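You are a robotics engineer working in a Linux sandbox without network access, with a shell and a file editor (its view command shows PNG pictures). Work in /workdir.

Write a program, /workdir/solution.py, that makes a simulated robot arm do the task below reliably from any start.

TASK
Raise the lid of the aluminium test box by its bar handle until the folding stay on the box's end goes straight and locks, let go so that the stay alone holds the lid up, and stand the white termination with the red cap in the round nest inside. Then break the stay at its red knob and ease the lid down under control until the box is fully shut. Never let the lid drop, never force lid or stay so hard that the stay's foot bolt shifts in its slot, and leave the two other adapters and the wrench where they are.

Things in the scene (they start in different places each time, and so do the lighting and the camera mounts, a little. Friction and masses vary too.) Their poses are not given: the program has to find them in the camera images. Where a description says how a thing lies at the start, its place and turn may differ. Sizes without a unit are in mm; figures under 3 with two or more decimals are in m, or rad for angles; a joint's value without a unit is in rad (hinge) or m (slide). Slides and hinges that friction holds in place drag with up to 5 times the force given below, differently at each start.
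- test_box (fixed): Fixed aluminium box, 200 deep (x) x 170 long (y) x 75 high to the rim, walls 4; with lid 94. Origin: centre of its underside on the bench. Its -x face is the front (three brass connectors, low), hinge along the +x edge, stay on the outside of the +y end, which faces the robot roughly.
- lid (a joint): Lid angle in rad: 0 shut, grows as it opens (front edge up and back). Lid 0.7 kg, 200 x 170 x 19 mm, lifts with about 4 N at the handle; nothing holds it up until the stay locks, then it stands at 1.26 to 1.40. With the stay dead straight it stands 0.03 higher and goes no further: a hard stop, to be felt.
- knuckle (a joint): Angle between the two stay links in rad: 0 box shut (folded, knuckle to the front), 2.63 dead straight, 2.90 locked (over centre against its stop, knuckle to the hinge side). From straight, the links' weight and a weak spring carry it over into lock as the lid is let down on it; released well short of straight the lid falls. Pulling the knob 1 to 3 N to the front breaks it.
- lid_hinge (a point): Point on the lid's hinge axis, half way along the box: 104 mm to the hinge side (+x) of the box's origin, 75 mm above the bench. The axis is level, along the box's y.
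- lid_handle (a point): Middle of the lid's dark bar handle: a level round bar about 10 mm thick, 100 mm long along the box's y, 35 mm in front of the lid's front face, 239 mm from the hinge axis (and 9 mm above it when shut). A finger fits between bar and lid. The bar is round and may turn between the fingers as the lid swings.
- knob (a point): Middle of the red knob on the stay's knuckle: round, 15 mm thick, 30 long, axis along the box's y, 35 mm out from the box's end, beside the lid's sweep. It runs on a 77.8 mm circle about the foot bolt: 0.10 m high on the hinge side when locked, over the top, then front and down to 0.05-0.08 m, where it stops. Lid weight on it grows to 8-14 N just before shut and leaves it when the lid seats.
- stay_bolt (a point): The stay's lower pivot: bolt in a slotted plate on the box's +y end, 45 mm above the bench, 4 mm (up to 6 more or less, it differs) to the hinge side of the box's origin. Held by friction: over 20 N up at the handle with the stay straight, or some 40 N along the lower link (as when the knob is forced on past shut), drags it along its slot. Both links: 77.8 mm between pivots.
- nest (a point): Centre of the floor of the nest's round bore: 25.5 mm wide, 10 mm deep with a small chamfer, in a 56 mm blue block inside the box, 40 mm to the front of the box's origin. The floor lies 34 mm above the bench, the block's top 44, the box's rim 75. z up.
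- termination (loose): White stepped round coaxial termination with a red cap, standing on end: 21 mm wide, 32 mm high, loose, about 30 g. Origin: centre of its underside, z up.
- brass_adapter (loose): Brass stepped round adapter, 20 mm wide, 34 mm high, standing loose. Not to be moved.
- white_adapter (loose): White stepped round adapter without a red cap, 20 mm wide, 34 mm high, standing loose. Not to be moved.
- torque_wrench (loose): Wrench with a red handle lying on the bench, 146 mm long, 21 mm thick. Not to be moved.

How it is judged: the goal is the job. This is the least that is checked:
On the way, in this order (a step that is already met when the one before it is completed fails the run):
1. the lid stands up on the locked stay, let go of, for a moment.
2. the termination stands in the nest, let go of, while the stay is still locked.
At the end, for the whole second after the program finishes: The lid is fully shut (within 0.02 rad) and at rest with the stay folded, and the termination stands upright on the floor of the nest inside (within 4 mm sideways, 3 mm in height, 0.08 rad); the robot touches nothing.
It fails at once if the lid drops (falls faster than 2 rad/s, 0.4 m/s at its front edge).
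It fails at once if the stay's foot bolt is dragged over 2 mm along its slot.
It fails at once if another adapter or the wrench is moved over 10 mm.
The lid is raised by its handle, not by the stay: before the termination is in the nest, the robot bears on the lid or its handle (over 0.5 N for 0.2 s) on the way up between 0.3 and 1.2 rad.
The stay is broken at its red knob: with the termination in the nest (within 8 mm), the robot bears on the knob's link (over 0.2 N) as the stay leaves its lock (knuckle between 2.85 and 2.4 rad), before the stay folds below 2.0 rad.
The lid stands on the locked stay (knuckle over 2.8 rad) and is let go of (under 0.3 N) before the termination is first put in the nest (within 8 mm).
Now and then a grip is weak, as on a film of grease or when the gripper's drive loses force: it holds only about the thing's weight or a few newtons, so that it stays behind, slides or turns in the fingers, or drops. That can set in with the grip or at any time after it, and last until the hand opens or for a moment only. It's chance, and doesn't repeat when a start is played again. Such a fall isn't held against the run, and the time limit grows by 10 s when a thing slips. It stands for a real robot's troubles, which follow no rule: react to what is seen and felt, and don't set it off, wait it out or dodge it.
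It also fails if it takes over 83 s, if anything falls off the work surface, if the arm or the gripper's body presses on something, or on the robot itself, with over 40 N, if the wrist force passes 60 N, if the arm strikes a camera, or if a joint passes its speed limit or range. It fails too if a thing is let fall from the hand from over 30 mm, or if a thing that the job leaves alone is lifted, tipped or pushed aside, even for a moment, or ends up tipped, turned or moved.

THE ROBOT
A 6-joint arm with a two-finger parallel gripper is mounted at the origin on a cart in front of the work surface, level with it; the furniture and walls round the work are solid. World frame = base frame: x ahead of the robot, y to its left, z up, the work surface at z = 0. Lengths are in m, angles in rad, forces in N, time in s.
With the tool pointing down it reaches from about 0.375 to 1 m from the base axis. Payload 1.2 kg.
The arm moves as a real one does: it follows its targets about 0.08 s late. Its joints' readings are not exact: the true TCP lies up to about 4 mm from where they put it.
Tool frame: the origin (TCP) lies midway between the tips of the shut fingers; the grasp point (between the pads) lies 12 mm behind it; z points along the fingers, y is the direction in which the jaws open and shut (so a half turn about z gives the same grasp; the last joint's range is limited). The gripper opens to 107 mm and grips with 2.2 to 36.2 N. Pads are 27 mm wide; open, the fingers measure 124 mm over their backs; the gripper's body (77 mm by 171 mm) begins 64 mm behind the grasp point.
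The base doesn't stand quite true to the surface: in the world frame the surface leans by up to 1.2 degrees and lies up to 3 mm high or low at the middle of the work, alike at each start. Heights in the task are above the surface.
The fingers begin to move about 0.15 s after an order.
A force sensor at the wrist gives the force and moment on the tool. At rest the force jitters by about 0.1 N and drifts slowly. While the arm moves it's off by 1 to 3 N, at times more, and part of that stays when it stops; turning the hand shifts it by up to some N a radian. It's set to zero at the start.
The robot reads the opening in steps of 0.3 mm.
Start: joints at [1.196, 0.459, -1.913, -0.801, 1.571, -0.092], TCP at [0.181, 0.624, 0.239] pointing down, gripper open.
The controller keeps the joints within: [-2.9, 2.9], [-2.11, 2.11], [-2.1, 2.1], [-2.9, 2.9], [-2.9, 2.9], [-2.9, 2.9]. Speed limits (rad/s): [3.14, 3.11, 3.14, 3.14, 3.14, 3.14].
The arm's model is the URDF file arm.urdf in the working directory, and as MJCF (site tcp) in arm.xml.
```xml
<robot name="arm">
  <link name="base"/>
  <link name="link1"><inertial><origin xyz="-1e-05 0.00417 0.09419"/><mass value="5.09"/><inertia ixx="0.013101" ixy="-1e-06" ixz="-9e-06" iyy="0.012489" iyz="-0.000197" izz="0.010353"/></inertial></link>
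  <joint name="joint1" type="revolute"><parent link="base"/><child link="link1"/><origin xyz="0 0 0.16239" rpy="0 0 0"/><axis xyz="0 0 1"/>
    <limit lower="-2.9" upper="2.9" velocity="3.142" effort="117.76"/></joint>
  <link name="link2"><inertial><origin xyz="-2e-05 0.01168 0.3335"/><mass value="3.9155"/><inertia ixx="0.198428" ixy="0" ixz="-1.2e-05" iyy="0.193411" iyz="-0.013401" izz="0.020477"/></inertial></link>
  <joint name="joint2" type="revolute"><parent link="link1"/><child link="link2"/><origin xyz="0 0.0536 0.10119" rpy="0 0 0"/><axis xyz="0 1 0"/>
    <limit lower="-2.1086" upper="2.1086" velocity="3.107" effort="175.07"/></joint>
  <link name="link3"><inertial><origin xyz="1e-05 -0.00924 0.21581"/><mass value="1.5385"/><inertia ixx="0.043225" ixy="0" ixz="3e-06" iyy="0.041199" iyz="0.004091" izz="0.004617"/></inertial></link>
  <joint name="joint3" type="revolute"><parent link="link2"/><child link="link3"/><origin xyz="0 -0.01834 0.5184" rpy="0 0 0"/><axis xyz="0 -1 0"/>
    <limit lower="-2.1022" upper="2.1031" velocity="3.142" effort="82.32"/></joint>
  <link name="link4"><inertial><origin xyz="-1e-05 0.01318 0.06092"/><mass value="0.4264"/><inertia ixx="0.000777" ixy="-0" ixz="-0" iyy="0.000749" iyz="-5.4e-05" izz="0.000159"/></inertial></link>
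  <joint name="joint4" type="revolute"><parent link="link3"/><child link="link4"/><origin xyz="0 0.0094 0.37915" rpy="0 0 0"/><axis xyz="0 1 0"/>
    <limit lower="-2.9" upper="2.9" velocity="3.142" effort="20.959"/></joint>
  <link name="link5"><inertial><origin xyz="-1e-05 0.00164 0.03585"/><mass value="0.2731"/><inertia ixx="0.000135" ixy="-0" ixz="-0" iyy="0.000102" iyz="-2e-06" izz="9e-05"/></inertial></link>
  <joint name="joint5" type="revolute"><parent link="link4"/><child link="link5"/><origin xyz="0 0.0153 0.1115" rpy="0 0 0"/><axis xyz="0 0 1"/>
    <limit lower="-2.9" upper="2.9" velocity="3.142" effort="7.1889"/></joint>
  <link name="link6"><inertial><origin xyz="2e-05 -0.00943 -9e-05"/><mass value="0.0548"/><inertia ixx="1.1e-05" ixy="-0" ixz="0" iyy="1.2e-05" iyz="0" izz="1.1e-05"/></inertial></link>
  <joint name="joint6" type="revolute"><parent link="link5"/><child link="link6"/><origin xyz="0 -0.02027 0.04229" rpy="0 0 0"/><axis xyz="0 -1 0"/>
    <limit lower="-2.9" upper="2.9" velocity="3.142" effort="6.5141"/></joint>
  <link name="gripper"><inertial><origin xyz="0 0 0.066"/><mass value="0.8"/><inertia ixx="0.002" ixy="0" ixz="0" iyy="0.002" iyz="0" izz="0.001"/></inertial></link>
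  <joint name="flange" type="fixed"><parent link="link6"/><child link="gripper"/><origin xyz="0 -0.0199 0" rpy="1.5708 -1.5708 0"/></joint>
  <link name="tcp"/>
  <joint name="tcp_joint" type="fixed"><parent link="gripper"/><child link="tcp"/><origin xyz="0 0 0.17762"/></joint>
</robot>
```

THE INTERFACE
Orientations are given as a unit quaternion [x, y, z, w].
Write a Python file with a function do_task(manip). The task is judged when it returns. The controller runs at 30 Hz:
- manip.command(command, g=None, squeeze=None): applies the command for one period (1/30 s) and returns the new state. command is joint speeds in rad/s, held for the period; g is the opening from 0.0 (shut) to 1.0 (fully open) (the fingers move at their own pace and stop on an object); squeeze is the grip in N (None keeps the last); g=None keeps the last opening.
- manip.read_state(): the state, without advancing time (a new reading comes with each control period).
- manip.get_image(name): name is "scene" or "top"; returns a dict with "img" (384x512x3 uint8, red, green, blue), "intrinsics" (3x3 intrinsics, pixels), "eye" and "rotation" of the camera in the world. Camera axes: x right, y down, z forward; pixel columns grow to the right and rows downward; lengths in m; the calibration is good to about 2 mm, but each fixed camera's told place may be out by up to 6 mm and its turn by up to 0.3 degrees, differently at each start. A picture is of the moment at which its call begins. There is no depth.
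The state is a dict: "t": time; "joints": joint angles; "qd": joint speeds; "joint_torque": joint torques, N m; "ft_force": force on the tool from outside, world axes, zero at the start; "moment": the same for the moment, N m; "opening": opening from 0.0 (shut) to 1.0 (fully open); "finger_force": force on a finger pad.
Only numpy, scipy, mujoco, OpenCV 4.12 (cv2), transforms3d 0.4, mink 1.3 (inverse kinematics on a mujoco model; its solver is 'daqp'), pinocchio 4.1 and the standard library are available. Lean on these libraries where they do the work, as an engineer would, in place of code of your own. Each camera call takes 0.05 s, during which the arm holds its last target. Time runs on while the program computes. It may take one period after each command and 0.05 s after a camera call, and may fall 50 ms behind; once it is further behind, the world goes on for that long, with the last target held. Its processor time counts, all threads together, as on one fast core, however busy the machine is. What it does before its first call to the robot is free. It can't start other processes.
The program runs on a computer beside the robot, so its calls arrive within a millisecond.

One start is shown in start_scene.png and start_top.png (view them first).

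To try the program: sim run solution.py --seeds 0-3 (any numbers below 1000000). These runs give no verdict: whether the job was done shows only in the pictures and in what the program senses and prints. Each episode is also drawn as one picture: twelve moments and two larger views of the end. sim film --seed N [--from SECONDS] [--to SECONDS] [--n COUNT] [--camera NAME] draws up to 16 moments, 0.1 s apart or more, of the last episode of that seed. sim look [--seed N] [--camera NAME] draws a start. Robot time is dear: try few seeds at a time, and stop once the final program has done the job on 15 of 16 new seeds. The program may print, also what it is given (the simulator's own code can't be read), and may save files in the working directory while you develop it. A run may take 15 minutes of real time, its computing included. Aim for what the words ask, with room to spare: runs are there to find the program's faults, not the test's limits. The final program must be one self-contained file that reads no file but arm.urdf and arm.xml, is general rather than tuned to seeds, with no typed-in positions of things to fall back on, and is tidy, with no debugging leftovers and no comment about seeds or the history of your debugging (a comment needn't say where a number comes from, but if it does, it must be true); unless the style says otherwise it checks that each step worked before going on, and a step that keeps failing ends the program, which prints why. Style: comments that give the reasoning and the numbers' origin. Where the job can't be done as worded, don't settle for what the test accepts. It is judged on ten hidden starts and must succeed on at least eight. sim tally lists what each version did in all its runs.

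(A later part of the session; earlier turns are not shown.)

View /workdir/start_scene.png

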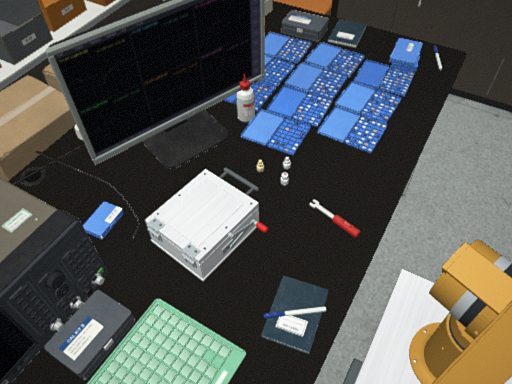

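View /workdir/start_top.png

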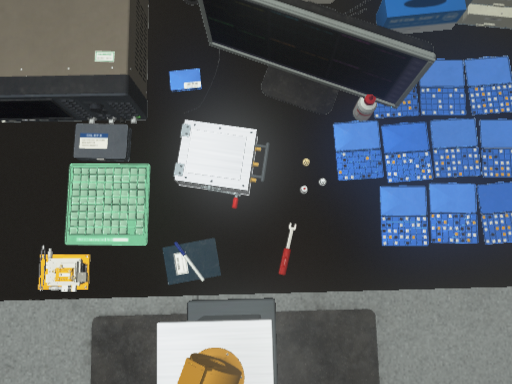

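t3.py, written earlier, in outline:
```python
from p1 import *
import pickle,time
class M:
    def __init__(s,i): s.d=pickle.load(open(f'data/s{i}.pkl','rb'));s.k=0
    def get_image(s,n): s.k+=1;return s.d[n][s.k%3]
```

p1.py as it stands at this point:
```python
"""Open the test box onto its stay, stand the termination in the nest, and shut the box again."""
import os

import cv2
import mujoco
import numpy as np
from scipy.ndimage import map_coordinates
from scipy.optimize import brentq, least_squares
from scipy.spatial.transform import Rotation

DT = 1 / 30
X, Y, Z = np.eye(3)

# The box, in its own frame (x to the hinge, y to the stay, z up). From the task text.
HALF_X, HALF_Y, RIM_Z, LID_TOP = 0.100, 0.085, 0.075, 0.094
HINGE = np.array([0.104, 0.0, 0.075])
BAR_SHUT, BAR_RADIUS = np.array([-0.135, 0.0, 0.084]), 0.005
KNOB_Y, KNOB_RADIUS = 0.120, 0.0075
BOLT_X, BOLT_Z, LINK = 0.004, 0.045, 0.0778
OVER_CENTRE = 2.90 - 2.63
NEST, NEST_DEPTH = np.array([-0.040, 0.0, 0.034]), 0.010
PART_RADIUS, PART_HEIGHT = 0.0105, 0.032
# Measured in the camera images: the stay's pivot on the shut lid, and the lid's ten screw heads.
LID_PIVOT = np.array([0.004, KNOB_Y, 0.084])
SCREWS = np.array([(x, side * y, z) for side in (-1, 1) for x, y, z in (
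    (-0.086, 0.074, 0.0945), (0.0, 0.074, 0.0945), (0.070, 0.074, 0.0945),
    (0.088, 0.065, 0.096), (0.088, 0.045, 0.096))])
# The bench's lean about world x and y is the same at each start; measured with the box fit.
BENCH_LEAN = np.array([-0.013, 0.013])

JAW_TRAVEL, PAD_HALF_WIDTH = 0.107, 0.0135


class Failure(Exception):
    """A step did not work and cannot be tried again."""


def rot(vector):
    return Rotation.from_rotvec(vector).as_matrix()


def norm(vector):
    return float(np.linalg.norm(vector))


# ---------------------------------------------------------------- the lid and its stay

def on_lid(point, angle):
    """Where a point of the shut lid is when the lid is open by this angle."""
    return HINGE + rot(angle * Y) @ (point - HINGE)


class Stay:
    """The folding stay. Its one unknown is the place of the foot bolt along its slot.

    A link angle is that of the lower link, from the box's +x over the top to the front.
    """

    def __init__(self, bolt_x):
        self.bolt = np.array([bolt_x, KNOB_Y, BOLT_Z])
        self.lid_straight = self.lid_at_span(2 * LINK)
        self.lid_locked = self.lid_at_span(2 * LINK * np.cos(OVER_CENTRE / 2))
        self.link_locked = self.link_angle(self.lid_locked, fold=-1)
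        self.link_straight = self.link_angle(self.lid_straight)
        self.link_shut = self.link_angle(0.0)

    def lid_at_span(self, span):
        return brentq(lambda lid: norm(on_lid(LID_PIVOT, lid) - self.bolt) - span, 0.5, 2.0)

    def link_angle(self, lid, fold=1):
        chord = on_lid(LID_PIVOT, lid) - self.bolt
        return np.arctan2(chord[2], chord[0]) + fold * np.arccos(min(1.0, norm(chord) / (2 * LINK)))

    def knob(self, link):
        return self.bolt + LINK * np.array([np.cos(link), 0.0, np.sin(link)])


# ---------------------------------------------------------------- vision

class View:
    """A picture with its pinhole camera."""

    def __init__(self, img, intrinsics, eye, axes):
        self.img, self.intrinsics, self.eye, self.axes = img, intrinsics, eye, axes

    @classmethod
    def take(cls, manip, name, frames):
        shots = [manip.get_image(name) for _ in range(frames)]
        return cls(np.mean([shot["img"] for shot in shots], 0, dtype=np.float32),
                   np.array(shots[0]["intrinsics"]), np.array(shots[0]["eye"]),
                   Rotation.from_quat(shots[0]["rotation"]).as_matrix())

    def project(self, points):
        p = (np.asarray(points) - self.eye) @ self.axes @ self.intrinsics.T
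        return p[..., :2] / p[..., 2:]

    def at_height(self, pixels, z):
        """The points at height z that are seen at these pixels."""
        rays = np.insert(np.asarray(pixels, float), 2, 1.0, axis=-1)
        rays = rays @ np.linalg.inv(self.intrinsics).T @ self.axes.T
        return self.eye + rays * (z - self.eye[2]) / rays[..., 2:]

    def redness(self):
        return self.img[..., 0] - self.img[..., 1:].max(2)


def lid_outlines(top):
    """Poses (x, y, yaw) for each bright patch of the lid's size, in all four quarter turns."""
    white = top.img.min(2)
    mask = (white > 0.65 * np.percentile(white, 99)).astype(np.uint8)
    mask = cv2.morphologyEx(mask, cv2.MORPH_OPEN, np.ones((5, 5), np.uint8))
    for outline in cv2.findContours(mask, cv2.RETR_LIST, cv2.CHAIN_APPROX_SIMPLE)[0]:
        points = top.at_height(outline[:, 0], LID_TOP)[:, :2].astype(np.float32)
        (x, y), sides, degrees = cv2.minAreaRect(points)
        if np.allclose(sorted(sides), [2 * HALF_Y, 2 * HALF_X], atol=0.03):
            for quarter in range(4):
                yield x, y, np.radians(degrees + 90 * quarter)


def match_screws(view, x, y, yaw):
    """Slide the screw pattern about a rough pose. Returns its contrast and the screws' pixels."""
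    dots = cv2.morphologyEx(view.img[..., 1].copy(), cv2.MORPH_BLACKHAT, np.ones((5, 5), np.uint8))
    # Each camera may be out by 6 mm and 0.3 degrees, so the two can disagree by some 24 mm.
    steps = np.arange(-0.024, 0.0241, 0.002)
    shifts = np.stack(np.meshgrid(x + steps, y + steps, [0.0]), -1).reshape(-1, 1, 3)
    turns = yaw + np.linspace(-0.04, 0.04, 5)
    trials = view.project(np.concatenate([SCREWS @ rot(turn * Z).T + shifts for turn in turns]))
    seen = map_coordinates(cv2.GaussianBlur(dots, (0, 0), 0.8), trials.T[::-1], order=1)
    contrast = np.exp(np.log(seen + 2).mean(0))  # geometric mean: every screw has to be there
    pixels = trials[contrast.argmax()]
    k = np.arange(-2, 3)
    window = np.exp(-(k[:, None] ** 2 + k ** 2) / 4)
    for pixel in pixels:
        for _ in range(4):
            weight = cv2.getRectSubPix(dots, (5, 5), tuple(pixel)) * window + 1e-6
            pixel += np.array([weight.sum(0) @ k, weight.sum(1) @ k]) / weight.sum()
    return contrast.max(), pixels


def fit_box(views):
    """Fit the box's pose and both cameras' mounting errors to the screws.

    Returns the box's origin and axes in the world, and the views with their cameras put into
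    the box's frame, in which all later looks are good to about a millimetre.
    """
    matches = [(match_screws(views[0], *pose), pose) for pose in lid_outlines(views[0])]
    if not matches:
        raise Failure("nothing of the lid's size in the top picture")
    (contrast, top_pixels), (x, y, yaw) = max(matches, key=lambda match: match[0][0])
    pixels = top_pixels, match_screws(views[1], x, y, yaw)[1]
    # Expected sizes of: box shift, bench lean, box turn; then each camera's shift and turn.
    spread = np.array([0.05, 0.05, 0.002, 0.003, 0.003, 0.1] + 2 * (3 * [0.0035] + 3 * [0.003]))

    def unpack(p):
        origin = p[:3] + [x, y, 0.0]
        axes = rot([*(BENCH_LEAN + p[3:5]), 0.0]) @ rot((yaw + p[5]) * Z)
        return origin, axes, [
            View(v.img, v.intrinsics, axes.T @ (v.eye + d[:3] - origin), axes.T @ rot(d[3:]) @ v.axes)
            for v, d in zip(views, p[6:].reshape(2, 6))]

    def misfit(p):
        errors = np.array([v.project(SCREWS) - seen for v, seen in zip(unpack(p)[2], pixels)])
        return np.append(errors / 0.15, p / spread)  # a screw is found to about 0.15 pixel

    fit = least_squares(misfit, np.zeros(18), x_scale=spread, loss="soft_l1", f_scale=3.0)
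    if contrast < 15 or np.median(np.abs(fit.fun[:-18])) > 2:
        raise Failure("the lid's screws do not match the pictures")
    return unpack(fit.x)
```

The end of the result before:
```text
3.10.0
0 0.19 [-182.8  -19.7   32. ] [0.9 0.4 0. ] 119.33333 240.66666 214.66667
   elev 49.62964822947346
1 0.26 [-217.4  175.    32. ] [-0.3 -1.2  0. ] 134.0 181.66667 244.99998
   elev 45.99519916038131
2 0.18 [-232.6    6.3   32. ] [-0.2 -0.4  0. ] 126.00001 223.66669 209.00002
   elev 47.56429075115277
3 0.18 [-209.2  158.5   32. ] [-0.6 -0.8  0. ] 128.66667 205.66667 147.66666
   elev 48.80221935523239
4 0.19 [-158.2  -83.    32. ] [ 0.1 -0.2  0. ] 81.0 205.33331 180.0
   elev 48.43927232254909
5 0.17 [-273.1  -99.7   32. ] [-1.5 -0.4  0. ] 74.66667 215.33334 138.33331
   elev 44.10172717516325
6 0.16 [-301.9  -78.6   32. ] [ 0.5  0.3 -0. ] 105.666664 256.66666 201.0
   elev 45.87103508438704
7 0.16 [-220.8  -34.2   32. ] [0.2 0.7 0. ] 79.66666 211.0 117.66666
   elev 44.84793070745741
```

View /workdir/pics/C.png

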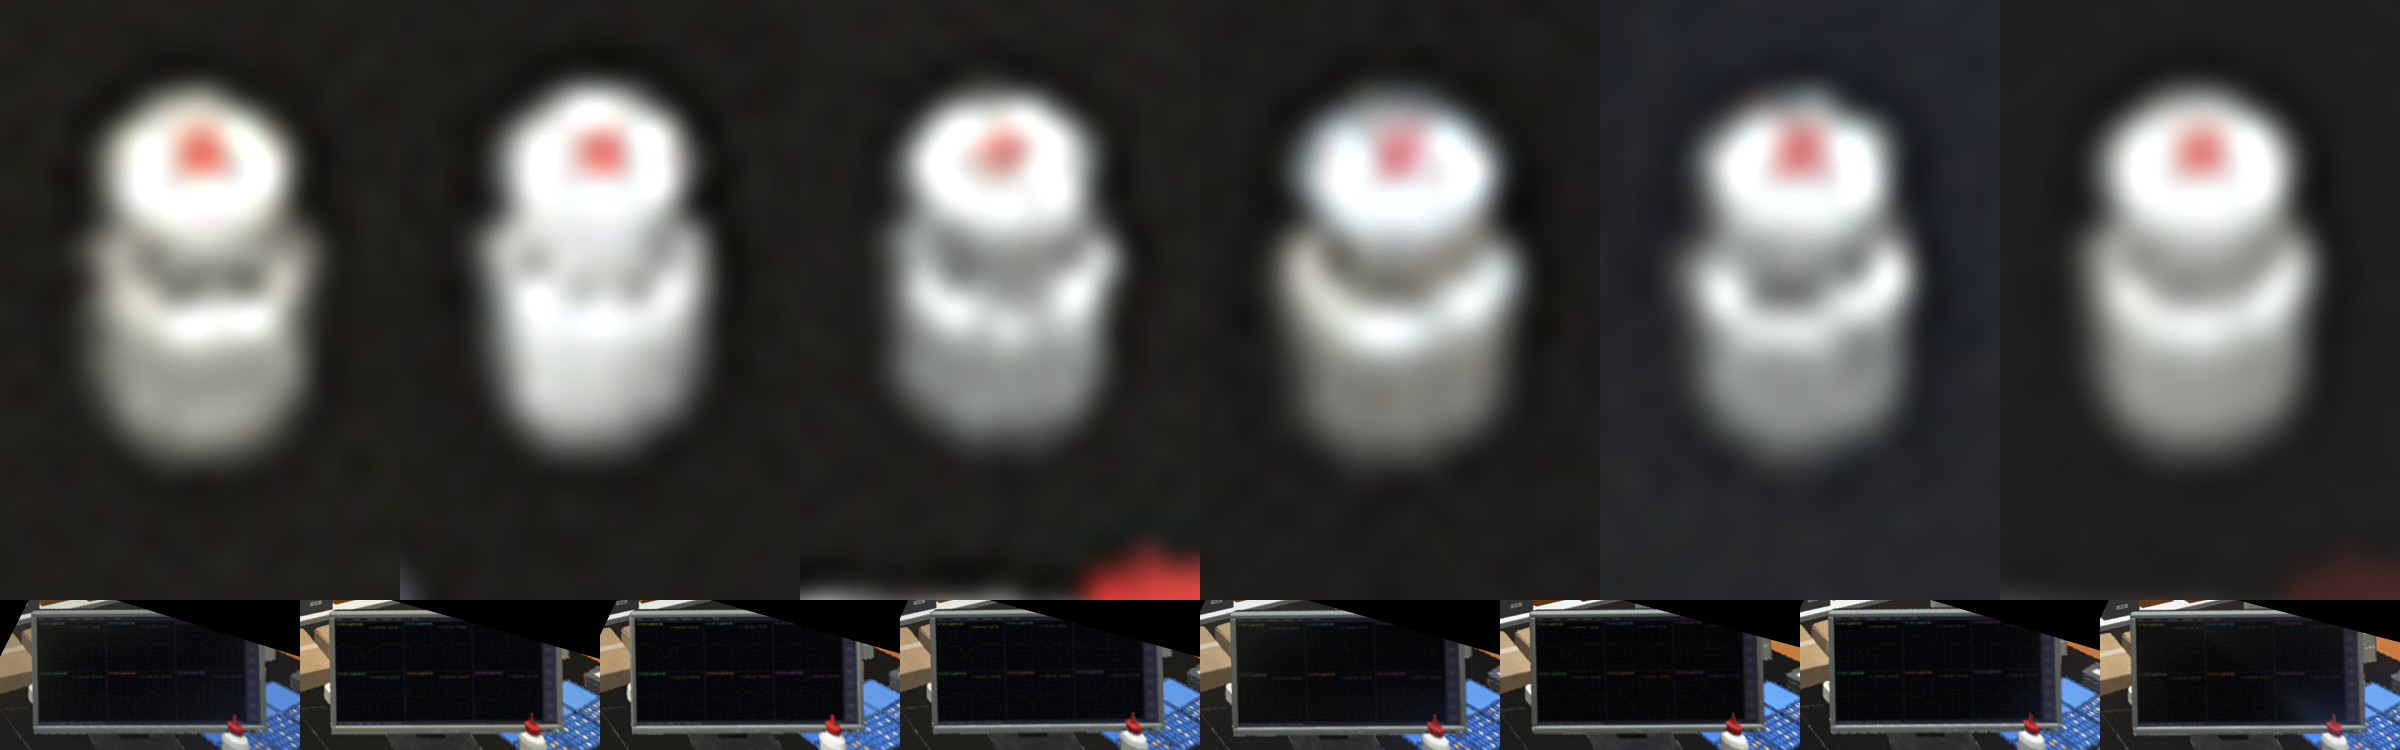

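```bash
cd /workdir; python - <<'E'
s=open('p1.py').read()
s=s.replace('''        return self.img[..., 0] - self.img[..., 1:].max(2)
''','''        """High for the knob and the cap; low for white, brass and the orange arm."""
        red, green, blue = cv2.split(self.img)
        return red - green - np.abs(green - blue)

    def sample(self, picture, points):
        """Values of a one-channel picture at the places where these points appear."""
        pixels = self.project(points)
        return map_coordinates(picture, [pixels[..., 1], pixels[..., 0]], order=1)
''').replace("JAW_TRAVEL, PAD_HALF_WIDTH = 0.107, 0.0135\n",'''JAW_TRAVEL, PAD_HALF_WIDTH, FINGER_THICKNESS = 0.107, 0.0135, 0.0085
JOINT_LIMITS = np.array([2.9, 2.11, 2.1, 2.9, 2.9, 2.9]) - 0.005
ARM_FILE = "arm.xml"
''').replace("import os\n","from collections import namedtuple\nfrom itertools import product\n")
s+='''

Patch = namedtuple("Patch", "centre length width yaw")


def loose_things(top):
    """The small bright patches on the dark bench round the box: adapters and wrench."""
    mask = top.img.max(2) > 0.55 * np.percentile(top.img.min(2), 99)
    things = []
    for outline in cv2.findContours(mask.astype(np.uint8), cv2.RETR_EXTERNAL, cv2.CHAIN_APPROX_NONE)[0]:
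        points = top.at_height(outline[:, 0], PART_HEIGHT / 2)[:, :2].astype(np.float32)
        (x, y), sides, degrees = cv2.minAreaRect(points)
        width, length = np.sort(sides) + 0.003  # the outline runs through the edge pixels' middles
        on_box = abs(x) < 0.122 and -0.09 < y < 0.135
        if 0.015 < width < 0.08 and length < 0.2 and np.hypot(x, y) < 0.5 and not on_box:
            yaw = np.radians(degrees + 90 * (sides[1] > sides[0]))
            things.append(Patch(np.array([x, y, 0.0]), length, width, yaw))
    return things


def find_cap(view, near, reach):
    """The red dot in a white ring within reach of a point and at its height, or None."""
    steps = np.arange(-reach, reach, 0.001)
    grid = near + np.stack(np.meshgrid(steps, steps, [0.0]), -1).reshape(-1, 3)
    redness = view.sample(view.redness(), grid)
    if redness.max() < 30:
        return None
    cap = np.average(grid, 0, np.clip(redness - 0.3 * redness.max(), 0, None))
    ring = cap + 0.0065 * np.array([rot(a * Z) @ X for a in np.arange(8) * np.pi / 4])
    white = view.img.min(2)
    return cap if np.sort(view.sample(white, ring))[1] > 0.5 * np.percentile(white, 99) else None


def standing_termination(views, near, reach=0.008):
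    """The underside of the termination if it stands near this point, or None."""
    cap = find_cap(views[0], near + PART_HEIGHT * Z, reach)
    if cap is None:
        return None
    second = find_cap(views[1], cap, 0.006)  # the box often hides it from the scene camera
    if second is not None and norm(second - cap) < 0.003:
        cap = (2 * cap + second) / 3  # the steep view depends less on the height being right
    return cap - PART_HEIGHT * Z


def knob_on_curve(views, values, places):
    """The knob is at one of these places: return the value that goes with it, or None."""
    along = np.linspace(-0.009, 0.009, 7)[:, None] * Y
    points = np.asarray(places)[:, None] + along
    cover = sum(np.clip(v.sample(v.redness(), points) / 100, 0, 1).mean(1) for v in views)
    if cover.max() < 0.3:
        return None
    return np.average(values, weights=np.clip(cover - 0.5 * cover.max(), 0, None))


def find_stay(scene):
    """With the box shut, the knob sits 2 mm lower for each mm the bolt is nearer the hinge."""
    dips = np.linspace(-0.15, 0.65, 81)  # of the upper link, below level
    dip = knob_on_curve([scene], dips, [LID_PIVOT - LINK * rot(-d * Y) @ X for d in dips])
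    if dip is None:
        raise Failure("the red knob is not on the box's end")
    knob = LID_PIVOT - LINK * rot(-dip * Y) @ X
    return Stay(knob[0] + np.sqrt(LINK ** 2 - (knob[2] - BOLT_Z) ** 2))


# ---------------------------------------------------------------- the arm

def hand(lean, pitch=0.0, turn=0.0):
    """Tool axes in the box's frame, starting from fingers down and jaws along x.

    The wrist leans out towards the stay's end, then pitches to the front, then turns about z.
    """
    return rot(turn * Z) @ rot(-pitch * Y) @ rot(-lean * X) @ np.array([Y, X, -Z]).T


def ease(s):
    """Progress along a move: speeds up over the first quarter, slows down over the last."""
    if s > 0.5:
        return 1 - ease(1 - s)
    return (s - 0.125 if s > 0.25 else s / 2 - np.sin(4 * np.pi * s) / (8 * np.pi)) / 0.75


class Robot:
    """Arm, gripper and cameras. All poses are those of the fingertips in the box's frame."""

    # The box is nearer than the start's wrist posture reaches, so the work is done with the
    # wrist folded back under the forearm.
    FOLDED_WRIST = np.array([-0.2, 0.7, -1.6, 2.2, -1.57, 0.0])

    def __init__(self, manip):
        self.manip = manip
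        self.model = mujoco.MjModel.from_xml_path(ARM_FILE)
        self.data = mujoco.MjData(self.model)
        self.state = manip.read_state()
        self.target = np.array(self.state["joints"])
        self.origin, self.axes, self.views = fit_box([View.take(manip, name, 2) for name in CAMERAS])

    def look(self):
        for view, name in zip(self.views, CAMERAS):
            view.img = View.take(self.manip, name, 1).img
        return self.views

    def pose(self, joints):
        self.data.qpos[:] = joints
        mujoco.mj_kinematics(self.model, self.data)
        tcp = self.data.site("tcp")
        return self.axes.T @ (tcp.xpos - self.origin), self.axes.T @ tcp.xmat.reshape(3, 3)

    def solve(self, place, axes, joints):
        """Newton inverse kinematics, staying on the branch of the given joints; None if it fails."""
        jacobian = np.zeros((6, 6))
        for _ in range(20):
            at, facing = self.pose(joints)
            turn = Rotation.from_matrix(axes @ facing.T).as_rotvec()
            error = np.append(self.axes @ (place - at), self.axes @ turn)
            if norm(error) < 1e-5:
                return joints if np.all(np.abs(joints) < JOINT_LIMITS) else None
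            mujoco.mj_comPos(self.model, self.data)
            mujoco.mj_jacSite(self.model, self.data, jacobian[:3], jacobian[3:], 0)
            step = np.linalg.solve(jacobian, error)
            joints = joints + step * min(1.0, 0.6 / np.abs(step).max())
        return None

    @property
    def place(self):
        return self.pose(self.state["joints"])[0]

    @property
    def force(self):
        return self.axes.T @ self.state["ft_force"]

    @property
    def gap(self):
        return self.state["opening"] * JAW_TRAVEL

    @property
    def pad_force(self):
        """Mean over the two pads: half the load when only one of them bears."""
        return self.state["finger_force"]

    def step(self, joints, **gripper):
        if joints is None:
            raise Failure("a pose is out of the arm's reach")
        speeds = (joints - self.target) / DT
        speeds /= max(1.0, np.abs(speeds).max() / 2.6)  # the joints allow 3.1 rad/s
        self.state = self.manip.command(speeds, **gripper)
        self.target = self.target + speeds * DT
        if norm(self.force) > 35:
            raise Failure("the hand ran into something")

    def step_to(self, place, axes):
        self.step(self.solve(place, axes, self.target))

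    def wait(self, seconds):
        for _ in range(round(seconds / DT)):
            self.step(self.target)

    def jaws(self, gap, seconds=DT):
        """Order a gap between the pads, at once or spread over some seconds."""
        for g in np.linspace(self.gap, gap, round(seconds / DT) + 1)[1:]:
            self.step(self.target, g=g / JAW_TRAVEL, squeeze=SQUEEZE)

    def swing(self, joints):
        """A move in joint space, for where there is nothing near."""
        if joints is None:
            raise Failure("a pose is out of the arm's reach")
        start, change = self.target, joints - self.target
        count = int((0.4 + np.max(np.abs(change) / [1.0, 1.0, 1.0, 1.4, 1.4, 1.6])) / DT)
        for i in range(count):
            self.step(start + ease((i + 1) / count) * change)

    def follow(self, path, seconds, until=lambda: False):
        """Run along path(0..1) -> (place, axes). Returns True if `until` cut it short."""
        count = int(np.ceil(seconds / DT))
        for i in range(count):
            self.step_to(*path(ease((i + 1) / count)))
            if until():
                return True
        return False

    def move(self, place, axes, speed=0.25, until=lambda: False):
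        """A straight move. Returns True if `until` cut it short."""
        start, facing = self.pose(self.target)
        turn = Rotation.from_matrix(axes @ facing.T).as_rotvec()
        seconds = 0.3 + max(norm(place - start) / speed, norm(turn) / 1.2)
        return self.follow(lambda s: (start + s * (place - start), rot(s * turn) @ facing), seconds, until)

    def feel(self, direction, distance, force=1.5, speed=0.012):
        """Creep in a direction until something pushes back. Returns where, or None.

        Contact builds up by 4 to 9 N per mm and the arm lags 0.08 s, hence the slow pace. The
        force sensor's offset changes with each move, so it is read afresh at rest.
        """
        self.wait(0.15)
        rest = []
        for _ in range(3):
            self.wait(DT)
            rest.append(self.force)
        start, axes = self.pose(self.target)
        for gone in np.arange(0, distance, speed * DT):
            self.step_to(start + gone * direction, axes)
            if (np.mean(rest, 0) - self.force) @ direction > force:
                contact = self.place
                self.step_to(start + (gone - 0.08 * speed) * direction, axes)  # take back the lag
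                return contact
        return None


# ---------------------------------------------------------------- choosing how to hold the hand

class Clearance:
    """A rough solid model of the arm and what is round it, to choose the hand's attitude."""

    # Fixed furniture just behind the work, in the world frame, triangulated from the pictures:
    # the monitor and the glue bottle, as (centre, half sizes, yaw).
    FURNITURE = [((0.836, -0.276, 0.26), (0.025, 0.275, 0.17), -0.37),
                 ((0.728, -0.440, 0.075), (0.026, 0.026, 0.075), 0.0)]
    # The arm's solids as (link, centre, half sizes, room wanted round it). Forearm, wrist motor
    # and wrist are sized from the pictures, the gripper's body from the task text.
    ARM = [("link3", (0, -0.018, 0.2), (0.03, 0.015, 0.18), 0.025),
           ("link3", (0, -0.023, 0.372), (0.033, 0.06, 0.04), 0.025),
           ("link4", (0, 0.015, 0.08), (0.025, 0.025, 0.08), 0.025),
           ("gripper", (0, 0, -0.03), (0.026, 0.026, 0.04), 0.02),
           ("gripper", (0, 0, 0.056), (0.0385, 0.0855, 0.046), 0.012)]

    def __init__(self, robot, things, lid=None, gap=None):
        """`lid` is the open lid's angle and `gap` the jaws'; None leaves lid or fingers out."""
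        self.robot = robot
        spec = mujoco.MjSpec.from_file(ARM_FILE)

        def add(body, centre, half, axes=np.eye(3)):
            return body.add_geom(type=mujoco.mjtGeom.mjGEOM_BOX, pos=centre, size=half,
                                 quat=np.roll(Rotation.from_matrix(axes).as_quat(), 1))

        def obstacle(centre, half, axes=np.eye(3)):
            add(spec.worldbody, robot.origin + robot.axes @ centre, half, robot.axes @ axes)

        for centre, half, yaw in self.FURNITURE:
            add(spec.worldbody, centre, half, rot(yaw * Z))
        for side in (-1, 1):
            obstacle((side * (HALF_X - 0.002), 0, RIM_Z / 2), (0.002, HALF_Y, RIM_Z / 2))
            obstacle((0, side * (HALF_Y - 0.002), RIM_Z / 2), (HALF_X, 0.002, RIM_Z / 2))
        obstacle((-0.109, 0, 0.022), (0.009, 0.052, 0.022))  # the connectors on the front
        if lid is not None:  # the lid with its handle, and the stay beside it
            obstacle(on_lid(np.array([-0.02, 0, 0.0845]), lid), (0.12, HALF_Y, 0.0095), rot(lid * Y))
            obstacle((0.05, 0.093, 0.108), (0.086, 0.008, 0.014), rot(-1.0 * Y))
        for thing in things:
            height = 0.021 if thing.length > 0.1 and thing.width < 0.035 else 0.034
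            obstacle(thing.centre + height / 2 * Z, (thing.length / 2, thing.width / 2, height / 2),
                     rot(thing.yaw * Z))
        solids = list(self.ARM)
        if gap is not None:
            solids.append(("gripper", (0, 0, 0.1396), (PAD_HALF_WIDTH, gap / 2 + FINGER_THICKNESS, 0.038), 0.006))
        solids = [(add(spec.body(link), centre, half), room) for link, centre, half, room in solids]
        self.model = spec.compile()
        self.data = mujoco.MjData(self.model)
        self.pairs = [(geom.id, other, room) for geom, room in solids
                      for other in range(self.model.body_geomnum[0])]

    def room(self, poses):
        """The least room over these poses as a share of what is wanted, counted up to 1.5."""
        least, joints = 1.5, Robot.FOLDED_WRIST
        for place, axes in poses:
            joints = self.robot.solve(place, axes, joints)
            if joints is None:
                return -np.inf
            self.data.qpos[:] = joints
            mujoco.mj_kinematics(self.model, self.data)
            least = min(least, np.min(JOINT_LIMITS - np.abs(joints)) / 0.04,
                        *(mujoco.mj_geomDistance(self.model, self.data, a, b, 1.5 * room, None) / room
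                          for a, b, room in self.pairs))
        return least


def roomiest(options, room, what):
    """The first option, in order of liking, that has ample room; else the one with the most."""
    best, most = None, 0.0
    for option in options:
        share = room(option)
        if share > 1.4:
            return option
        if share > most:
            best, most = option, share
    if best is None:
        raise Failure(f"no room for the hand to {what}")
    return best


# ---------------------------------------------------------------- the job

def touch_box(robot):
    """Touch the shut lid's top, front and end, and shift the box's frame to agree.

    Cameras and arm disagree by several mm, more than the nest's 2 mm of play.
    """
    axes, standoff = hand(0.3), 0.012
    # The leaning fingertips touch with a corner, this far from their middle.
    _, side, down = PAD_HALF_WIDTH * np.abs(axes[:, 0])
    height, above = LID_TOP - 0.008, LID_TOP + 0.012
    touches = [(np.array([-0.08, 0.06, LID_TOP + down]), -Z),
               (np.array([-HALF_X - FINGER_THICKNESS, 0.076, height]), X),  # beside the handle
               (np.array([-0.098, HALF_Y + side, height]), -Y)]  # in front of the folded stay
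    robot.jaws(0.0)
    robot.swing(robot.solve(touches[0][0] + 0.11 * Z, axes, Robot.FOLDED_WRIST))
    for expected, direction in touches:
        start = expected - standoff * direction
        over = np.append(start[:2], max(above, start[2]))
        robot.move(over, axes)
        if direction[2] == 0:
            robot.move(start, axes)
        contact = robot.feel(direction, 2 * standoff)
        if contact is None:
            raise Failure("the box is not where the cameras saw it")
        robot.origin = robot.origin + robot.axes @ direction * ((contact - expected) @ direction)
        robot.move(over, axes)


def seen_link_angle(robot, stay):
    links = np.linspace(stay.link_locked - 0.3, stay.link_shut + 0.2, 120)
    return knob_on_curve(robot.look(), links, [stay.knob(link) for link in links])


def stay_is_locked(robot, stay):
    link = seen_link_angle(robot, stay)
    return link is not None and link < (stay.link_locked + stay.link_straight) / 2


def raise_lid(robot, stay, things):
    """Lift the lid by its bar to the stop, let it down onto the stay, and let go.

    The hand comes in slanting from the front, so that the bar lies on the lower finger and the
    lid does not hang on friction. The jaws leave the bar a little play to turn and slide, so
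    the stiff arm cannot fight the hinge.
    """
    wide, snug = 0.024, 2 * BAR_RADIUS + PLAY
    short = stay.lid_straight - 0.03  # from here on the stop is felt for

    def at_bar(lid, lean, back=0.0):
        axes = hand(lean, np.interp(lid, [0.0, short], [0.8, 0.35]))
        return on_lid(BAR_SHUT, lid) + (0.014 - back) * axes[:, 2], axes

    clearance = Clearance(robot, things)
    lean = roomiest([0.25, 0.35, 0.15, 0.45], lambda a: clearance.room(
        [at_bar(0.0, a, 0.05), *(at_bar(lid, a) for lid in np.linspace(0, short, 5)), at_bar(short, a, 0.04)]),
        "lift the lid")
    robot.jaws(wide)
    robot.move(*at_bar(0.0, lean, 0.075))
    if robot.move(*at_bar(0.0, lean), speed=0.08, until=lambda: robot.pad_force > 3):
        raise Failure("the fingers did not get round the handle")
    robot.jaws(snug)
    robot.wait(0.2)
    robot.follow(lambda s: at_bar(0.04 * s, lean), 0.5)
    robot.wait(0.1)
    if robot.pad_force < 0.5:
        raise Failure("the lid's weight is not on the finger")
    robot.follow(lambda s: at_bar(0.04 + s * (short - 0.04), lean), 3.2)

    place, axes = at_bar(short, lean)
    onward = np.cross(Y, on_lid(BAR_SHUT, stay.lid_straight) - HINGE)
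    for pull in (4.0, 6.0, 8.0):  # the bolt holds 20 N
        if robot.feel(onward / norm(onward), 0.025, pull, speed=0.008) is None:
            raise Failure("the lid did not come to its stop")
        robot.wait(0.2)
        # Opening the jaws lets the lid down: onto the stay if it has locked, else onto the finger.
        robot.jaws(0.044, seconds=1.0)
        robot.wait(0.3)
        if robot.pad_force < 0.05 and stay_is_locked(robot, stay):
            robot.move(robot.place - 0.04 * axes[:, 2], axes)
            robot.move(robot.place - 0.15 * X, axes)
            return
        robot.move(place, axes, speed=0.02)
        robot.jaws(snug, seconds=1.0)
    raise Failure("the stay does not lock")


def stand_aside(robot):
    """Swing the arm off to the right, out of both cameras' view of the work, and look."""
    robot.swing(np.array([-1.0, 0.55, -1.75, 2.15, -1.57, robot.target[5]]))
    robot.wait(0.1)
    return robot.look()


def find_termination(views):
    """Where the termination stands, and the other loose things."""
    things = loose_things(views[0])
    for i, thing in enumerate(things):
        foot = standing_termination(views, thing.centre) if thing.length < 0.04 else None
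        if foot is not None:
            return foot, things[:i] + things[i + 1:]
    raise Failure("the termination is not to be seen standing on the bench")


def holding(foot, lean, turn):
    """The hand's pose when it holds the termination, whose underside is at `foot`.

    The wide base is 17 mm high and the nest takes 10 of them, so the fingertips' edge crosses
    it at 13 mm. The hand is set off sideways so that its low corner reaches down less.
    """
    axes = hand(lean, turn=turn)
    return foot + 0.013 * Z - min(0.015 * lean, 0.005) * axes[:, 0], axes


def seat_termination(robot, lean, turn, lost):
    """Lower it into the bore; if it lands on the block instead, try round about."""
    ring = [0.003 * rot(k * np.pi / 3 * Z) @ X for k in range(6)]
    for offset in [np.zeros(3)] + ring:
        above, axes = holding(NEST + offset + (NEST_DEPTH + 0.003) * Z, lean, turn)
        if robot.move(above, axes, speed=0.1, until=lost):
            return
        contact = robot.feel(-Z, NEST_DEPTH + 0.007, force=2.0)
        if contact is None or above[2] - contact[2] > 0.003 + NEST_DEPTH / 2:
            return
        robot.move(above, axes)
    raise Failure("the termination does not go into the nest")


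def carry_termination(robot, stay, foot, things):
    """One try at taking the termination from where it stands to the nest."""
    wide, released = 0.036, 0.030
    carry_z = RIM_Z + 0.015
    gate = np.array([-0.06, 0.0, carry_z])  # over the box, well in front of the raised lid
    raised = np.append(foot[:2], carry_z)
    clearance = Clearance(robot, things, stay.lid_locked, wide)
    lean, turn = roomiest(
        product([0.25, 0.1, 0.4, 0.55], [0.6, 0.3, 0.9, 0.0, 1.2, -0.3, 1.55, -0.6, 1.9, -0.9]),
        lambda grip: clearance.room([holding(raised, *grip), holding(foot, *grip)]), "take the termination")
    nest_turn = roomiest(
        sorted([0.3, 0.6, 0.9, 1.2, 1.55], key=lambda t: abs(t - turn)),
        lambda t: clearance.room([holding(gate, lean, t), holding(NEST, lean, t)]), "reach the nest")

    def lost():
        return robot.gap < 0.012

    robot.jaws(wide)
    robot.swing(robot.solve(*holding(raised + 0.03 * Z, lean, turn), Robot.FOLDED_WRIST))
    robot.move(*holding(foot, lean, turn), speed=0.13)
    robot.jaws(0.018, seconds=0.4)  # gently, so that it slides to the middle without tipping
    robot.jaws(0.0)
    robot.wait(0.4)
    if not (robot.move(*holding(raised, lean, turn), speed=0.12, until=lost)
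            or robot.move(*holding(gate, lean, nest_turn), until=lost)):
        seat_termination(robot, lean, nest_turn, lost)
    robot.jaws(released, seconds=0.2)
    robot.wait(0.3)
    place, axes = robot.pose(robot.target)
    robot.move(place + 0.03 * Z, axes, speed=0.1)
    robot.move(np.array([min(place[0], -0.07), place[1], 0.14]), axes)


def load_nest(robot, stay):
    views = stand_aside(robot)
    for _ in range(4):
        carry_termination(robot, stay, *find_termination(views))
        views = stand_aside(robot)
        foot = standing_termination(views, NEST)
        if foot is not None and norm(foot - NEST) < 0.004:
            return
        print("The termination is not in the nest: trying again.")
    raise Failure("the termination keeps missing the nest")


def lower_lid(robot, stay, things):
    """Take the knob between the fingers and lead it round the foot bolt until the lid seats.

    The rear finger breaks the stay. After that the lid presses the knob onto the front finger,
    and the hand pitches over to keep that finger under it. The play in the jaws lets the knob
    find its own circle, and the last bit is done by opening them, so nothing can force it on.
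    """
    end = stay.link_shut - 0.003 / LINK

    def at_knob(link, lean, pitch, back=0.0):
        axes = hand(lean, np.interp(link, [1.2, end], [0.0, pitch]))
        # 6 mm out along the knob keeps the fingers' inner corners off the links.
        return stay.knob(link) + 0.006 * Y + (0.014 - back) * axes[:, 2], axes

    lid_up, lid_down = Clearance(robot, things, stay.lid_locked), Clearance(robot, things)
    attitude = roomiest(
        [(lean, pitch) for pitch in (0.75, 0.65, 0.55) for lean in (0.35, 0.45, 0.27, 0.55)],
        lambda a: min(lid_up.room([at_knob(stay.link_locked, *a, 0.05)]
                                  + [at_knob(link, *a) for link in (stay.link_locked, 1.3, 1.8)]),
                      lid_down.room([at_knob(link, *a) for link in (2.3, end)])),
        "lead the knob")
    over, axes = at_knob(stay.link_locked, *attitude, 0.05)
    robot.jaws(0.03)
    robot.swing(robot.solve(over - 0.12 * X, axes, Robot.FOLDED_WRIST))
    robot.move(over, axes)
    if robot.move(*at_knob(stay.link_locked, *attitude), speed=0.07, until=lambda: robot.pad_force > 2):
        raise Failure("the fingers did not get round the knob")
    robot.jaws(2 * KNOB_RADIUS + PLAY, seconds=0.2)
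    robot.wait(0.25)
    robot.follow(lambda s: at_knob(stay.link_locked + s * (end - stay.link_locked), *attitude), 7.0)
    robot.jaws(0.04, seconds=1.5)
    robot.wait(0.3)
    if robot.pad_force > 0.5:
        raise Failure("the lid's weight is still on the knob")
    robot.move(*at_knob(end, *attitude, 0.08), speed=0.1)
    link = seen_link_angle(robot, stay)
    if link is None or link < stay.link_shut - 0.06:
        raise Failure("the stay is not seen to be folded")


def do_task(manip):
    try:
        robot = Robot(manip)
        top, scene = robot.views
        stay = find_stay(scene)
        touch_box(robot)
        raise_lid(robot, stay, loose_things(top))
        load_nest(robot, stay)
        lower_lid(robot, stay, loose_things(top))
        print("Done: the termination is in the nest and the box is shut.")
    except Failure as reason:
        print(f"Stopped: {reason}.")
'''
s=s.replace('ARM_FILE = "arm.xml"\n','''ARM_FILE, CAMERAS = "arm.xml", ("top", "scene")
SQUEEZE = 32.0  # N; near the gripper's most, since a finger has to carry the lid
PLAY = 0.002  # left between the jaws and the bar or knob, which turn in them
''')
open('solution.py','w').write(s)
E
cat > dbg_.py <<'E'


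# ---- development wrapper
import pickle, sys
_do=do_task; _L=[]; _I=[]; _R=[]
def _wrap(o,n,fmt=lambda r:r):
    f=o[n] if isinstance(o,dict) else getattr(o,n)
    def g(*a,**k):
        r=f(*a,**k); print(f"{_L[-1]['t'] if _L else 0:.1f}",n,fmt(r),end=' | '); return r
    o.__setitem__(n,g) if isinstance(o,dict) else setattr(o,n,g)
_mm=lambda r:None if r is None else np.round(np.array(r)*1e3,1)
G=globals()
_wrap(G,'find_stay',lambda s:np.round([s.bolt[0]*1e3,s.lid_straight,s.link_locked,s.link_shut],3))
_wrap(G,'roomiest',lambda r:str(r)[:30]);_wrap(G,'seen_link_angle',lambda r:r and round(r,3))
_wrap(G,'touch_box',lambda r:_mm(_R[0].axes.T@(_R[0].origin-_R[1])))
_wrap(Robot,'feel',_mm);_wrap(G,'standing_termination',_mm)
_st=Robot.step;_lk=Robot.look
def _step(self,j,**g):
    if not _R:_R.extend([self,self.origin.copy()]);_I.append((0,[dict(v.__dict__) for v in self.views]))
    try:_st(self,j,**g)
    finally:
        f=sys._getframe(1);n=[]
        while f.f_code.co_name!='do_task':n.append(f.f_code.co_name);f=f.f_back
        _L.append(dict(self.state,p=self.place,f=self.force,tag='/'.join(n[::-1])))
def _look(self):
    r=_lk(self);_I.append((self.state['t'],[dict(v.__dict__) for v in r]));return r
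Robot.step=_step;Robot.look=_look
def do_task(manip):
    try:_do(manip)
    finally:
        k=int(abs(_R[1][0])*1e7);print('LOG',k)
        pickle.dump((_L,_I,_R[0].origin,_R[0].axes),open(f'/workdir/data/r_{k}.pkl','wb'))
E
cat > go.sh <<'E'
cat solution.py dbg_.py $2 > dev.py; sim run dev.py --seeds $1 | tee out.txt
awk '/^seed [0-9]+:/{s=$2;sub(":","",s)} /LOG/{print "mv data/r_"$NF".pkl data/run"s".pkl"}' out.txt | sh
E
cat > fake.py <<'E'
# offline: planner choices and clearances on saved starts
import solution as S, numpy as np, time
from solution import *
from t3 import M
np.set_printoptions(precision=3,suppress=True,linewidth=170)
class F(M):
    q=np.array([1.196,.459,-1.913,-.801,1.571,-.092]);t=0;g=1;vm=0
    def read_state(s): return dict(t=s.t,joints=s.q,ft_force=np.zeros(3),opening=max(s.g,.2),finger_force=s.ff)
    ff=0.
    def command(s,v,g=None,squeeze=None):
        s.q=s.q+v/30;s.t+=1/30;s.vm=max(s.vm,abs(v).max());s.Q.append(s.q)
        if g is not None:s.g=g;s.ff=1. if g<.13 else 0.
        return s.read_state()
def feel(self,d,dist,force=0,speed=.012):
    p,a=self.pose(self.target);self.move(p+d*(.012 if speed>.01 else .007),a,speed);return self.place
Robot.feel=feel;S.stay_is_locked=lambda *a:True
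ro=S.roomiest
def r2(o,f,w):
    t=time.time();b=ro(o,f,w);print('  ',w,b,round(f(b),2),round(time.time()-t,2),end=';');return b
S.roomiest=r2
if __name__=='__main__':
  for i in range(8):
    m=F(i);m.Q=[];r=Robot(m);st=find_stay(r.views[1]);th=loose_things(r.views[0])
    print(i,st.bolt[0],st.lid_locked,st.lid_straight,[np.r_[t.centre[:2],t.length,t.width] for t in th])
    touch_box(r);raise_lid(r,st,th);v=stand_aside(r);carry_termination(r,st,*find_termination(v));stand_aside(r);lower_lid(r,st,find_termination(v)[1]);print(m.t,m.vm)
E
python fake.py
```

```text
3.10.0
0 0.007249699018960595 1.349856483934652 1.3717742642645865 [array([-0.007,  0.305,  0.132,  0.057]), array([-0.29 ,  0.183,  0.148,  0.023]), array([-0.339,  0.027,  0.023,  0.02 ]), array([-0.333, -0.027,  0.023,  0.022]), array([-0.183, -0.02 ,  0.026,  0.02 ]), array([ 0.316, -0.006,  0.085,  0.049]), array([ 0.212, -0.088,  0.018,  0.017]), array([ 0.331, -0.066,  0.017,  0.017]), array([ 0.087, -0.23 ,  0.093,  0.069]), array([ 0.334, -0.263,  0.064,  0.041])]
   lift the lid 0.25 1.5 0.03;   take the termination (0.25, 0.6) 1.5 0.01;   reach the nest 0.6 1.5 0.01;   lead the knob (0.55, 0.75) 0.0 0.16;
Traceback (most recent call last):
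  File "/workdir/fake.py", line 25, in <module>
    touch_box(r);raise_lid(r,st,th);v=stand_aside(r);carry_termination(r,st,*find_termination(v));stand_aside(r);lower_lid(r,st,find_termination(v)[1]);print(m.t,m.vm)
                                                                                                                 ~~~~~~~~~^^^^^^^^^^^^^^^^^^^^^^^^^^^^^
  File "/workdir/solution.py", line 675, in lower_lid
    robot.move(*at_knob(end, *attitude, 0.08), speed=0.1)
    ~~~~~~~~~~^^^^^^^^^^^^^^^^^^^^^^^^^^^^^^^^^^^^^^^^^^^
  File "/workdir/solution.py", line 365, in move
    return self.follow(lambda s: (start + s * (place - start), rot(s * turn) @ facing), seconds, until)
           ~~~~~~~~~~~^^^^^^^^^^^^^^^^^^^^^^^^^^^^^^^^^^^^^^^^^^^^^^^^^^^^^^^^^^^^^^^^^^^^^^^^^^^^^^^^^
  File "/workdir/solution.py", line 355, in follow
    self.step_to(*path(ease((i + 1) / count)))
    ~~~~~~~~~~~~^^^^^^^^^^^^^^^^^^^^^^^^^^^^^^
  File "/workdir/solution.py", line 331, in step_to
    self.step(self.solve(place, axes, self.target))
    ~~~~~~~~~^^^^^^^^^^^^^^^^^^^^^^^^^^^^^^^^^^^^^^
  File "/workdir/solution.py", line 322, in step
    raise Failure("a pose is out of the arm's reach")
solution.Failure: a pose is out of the arm's reach
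```

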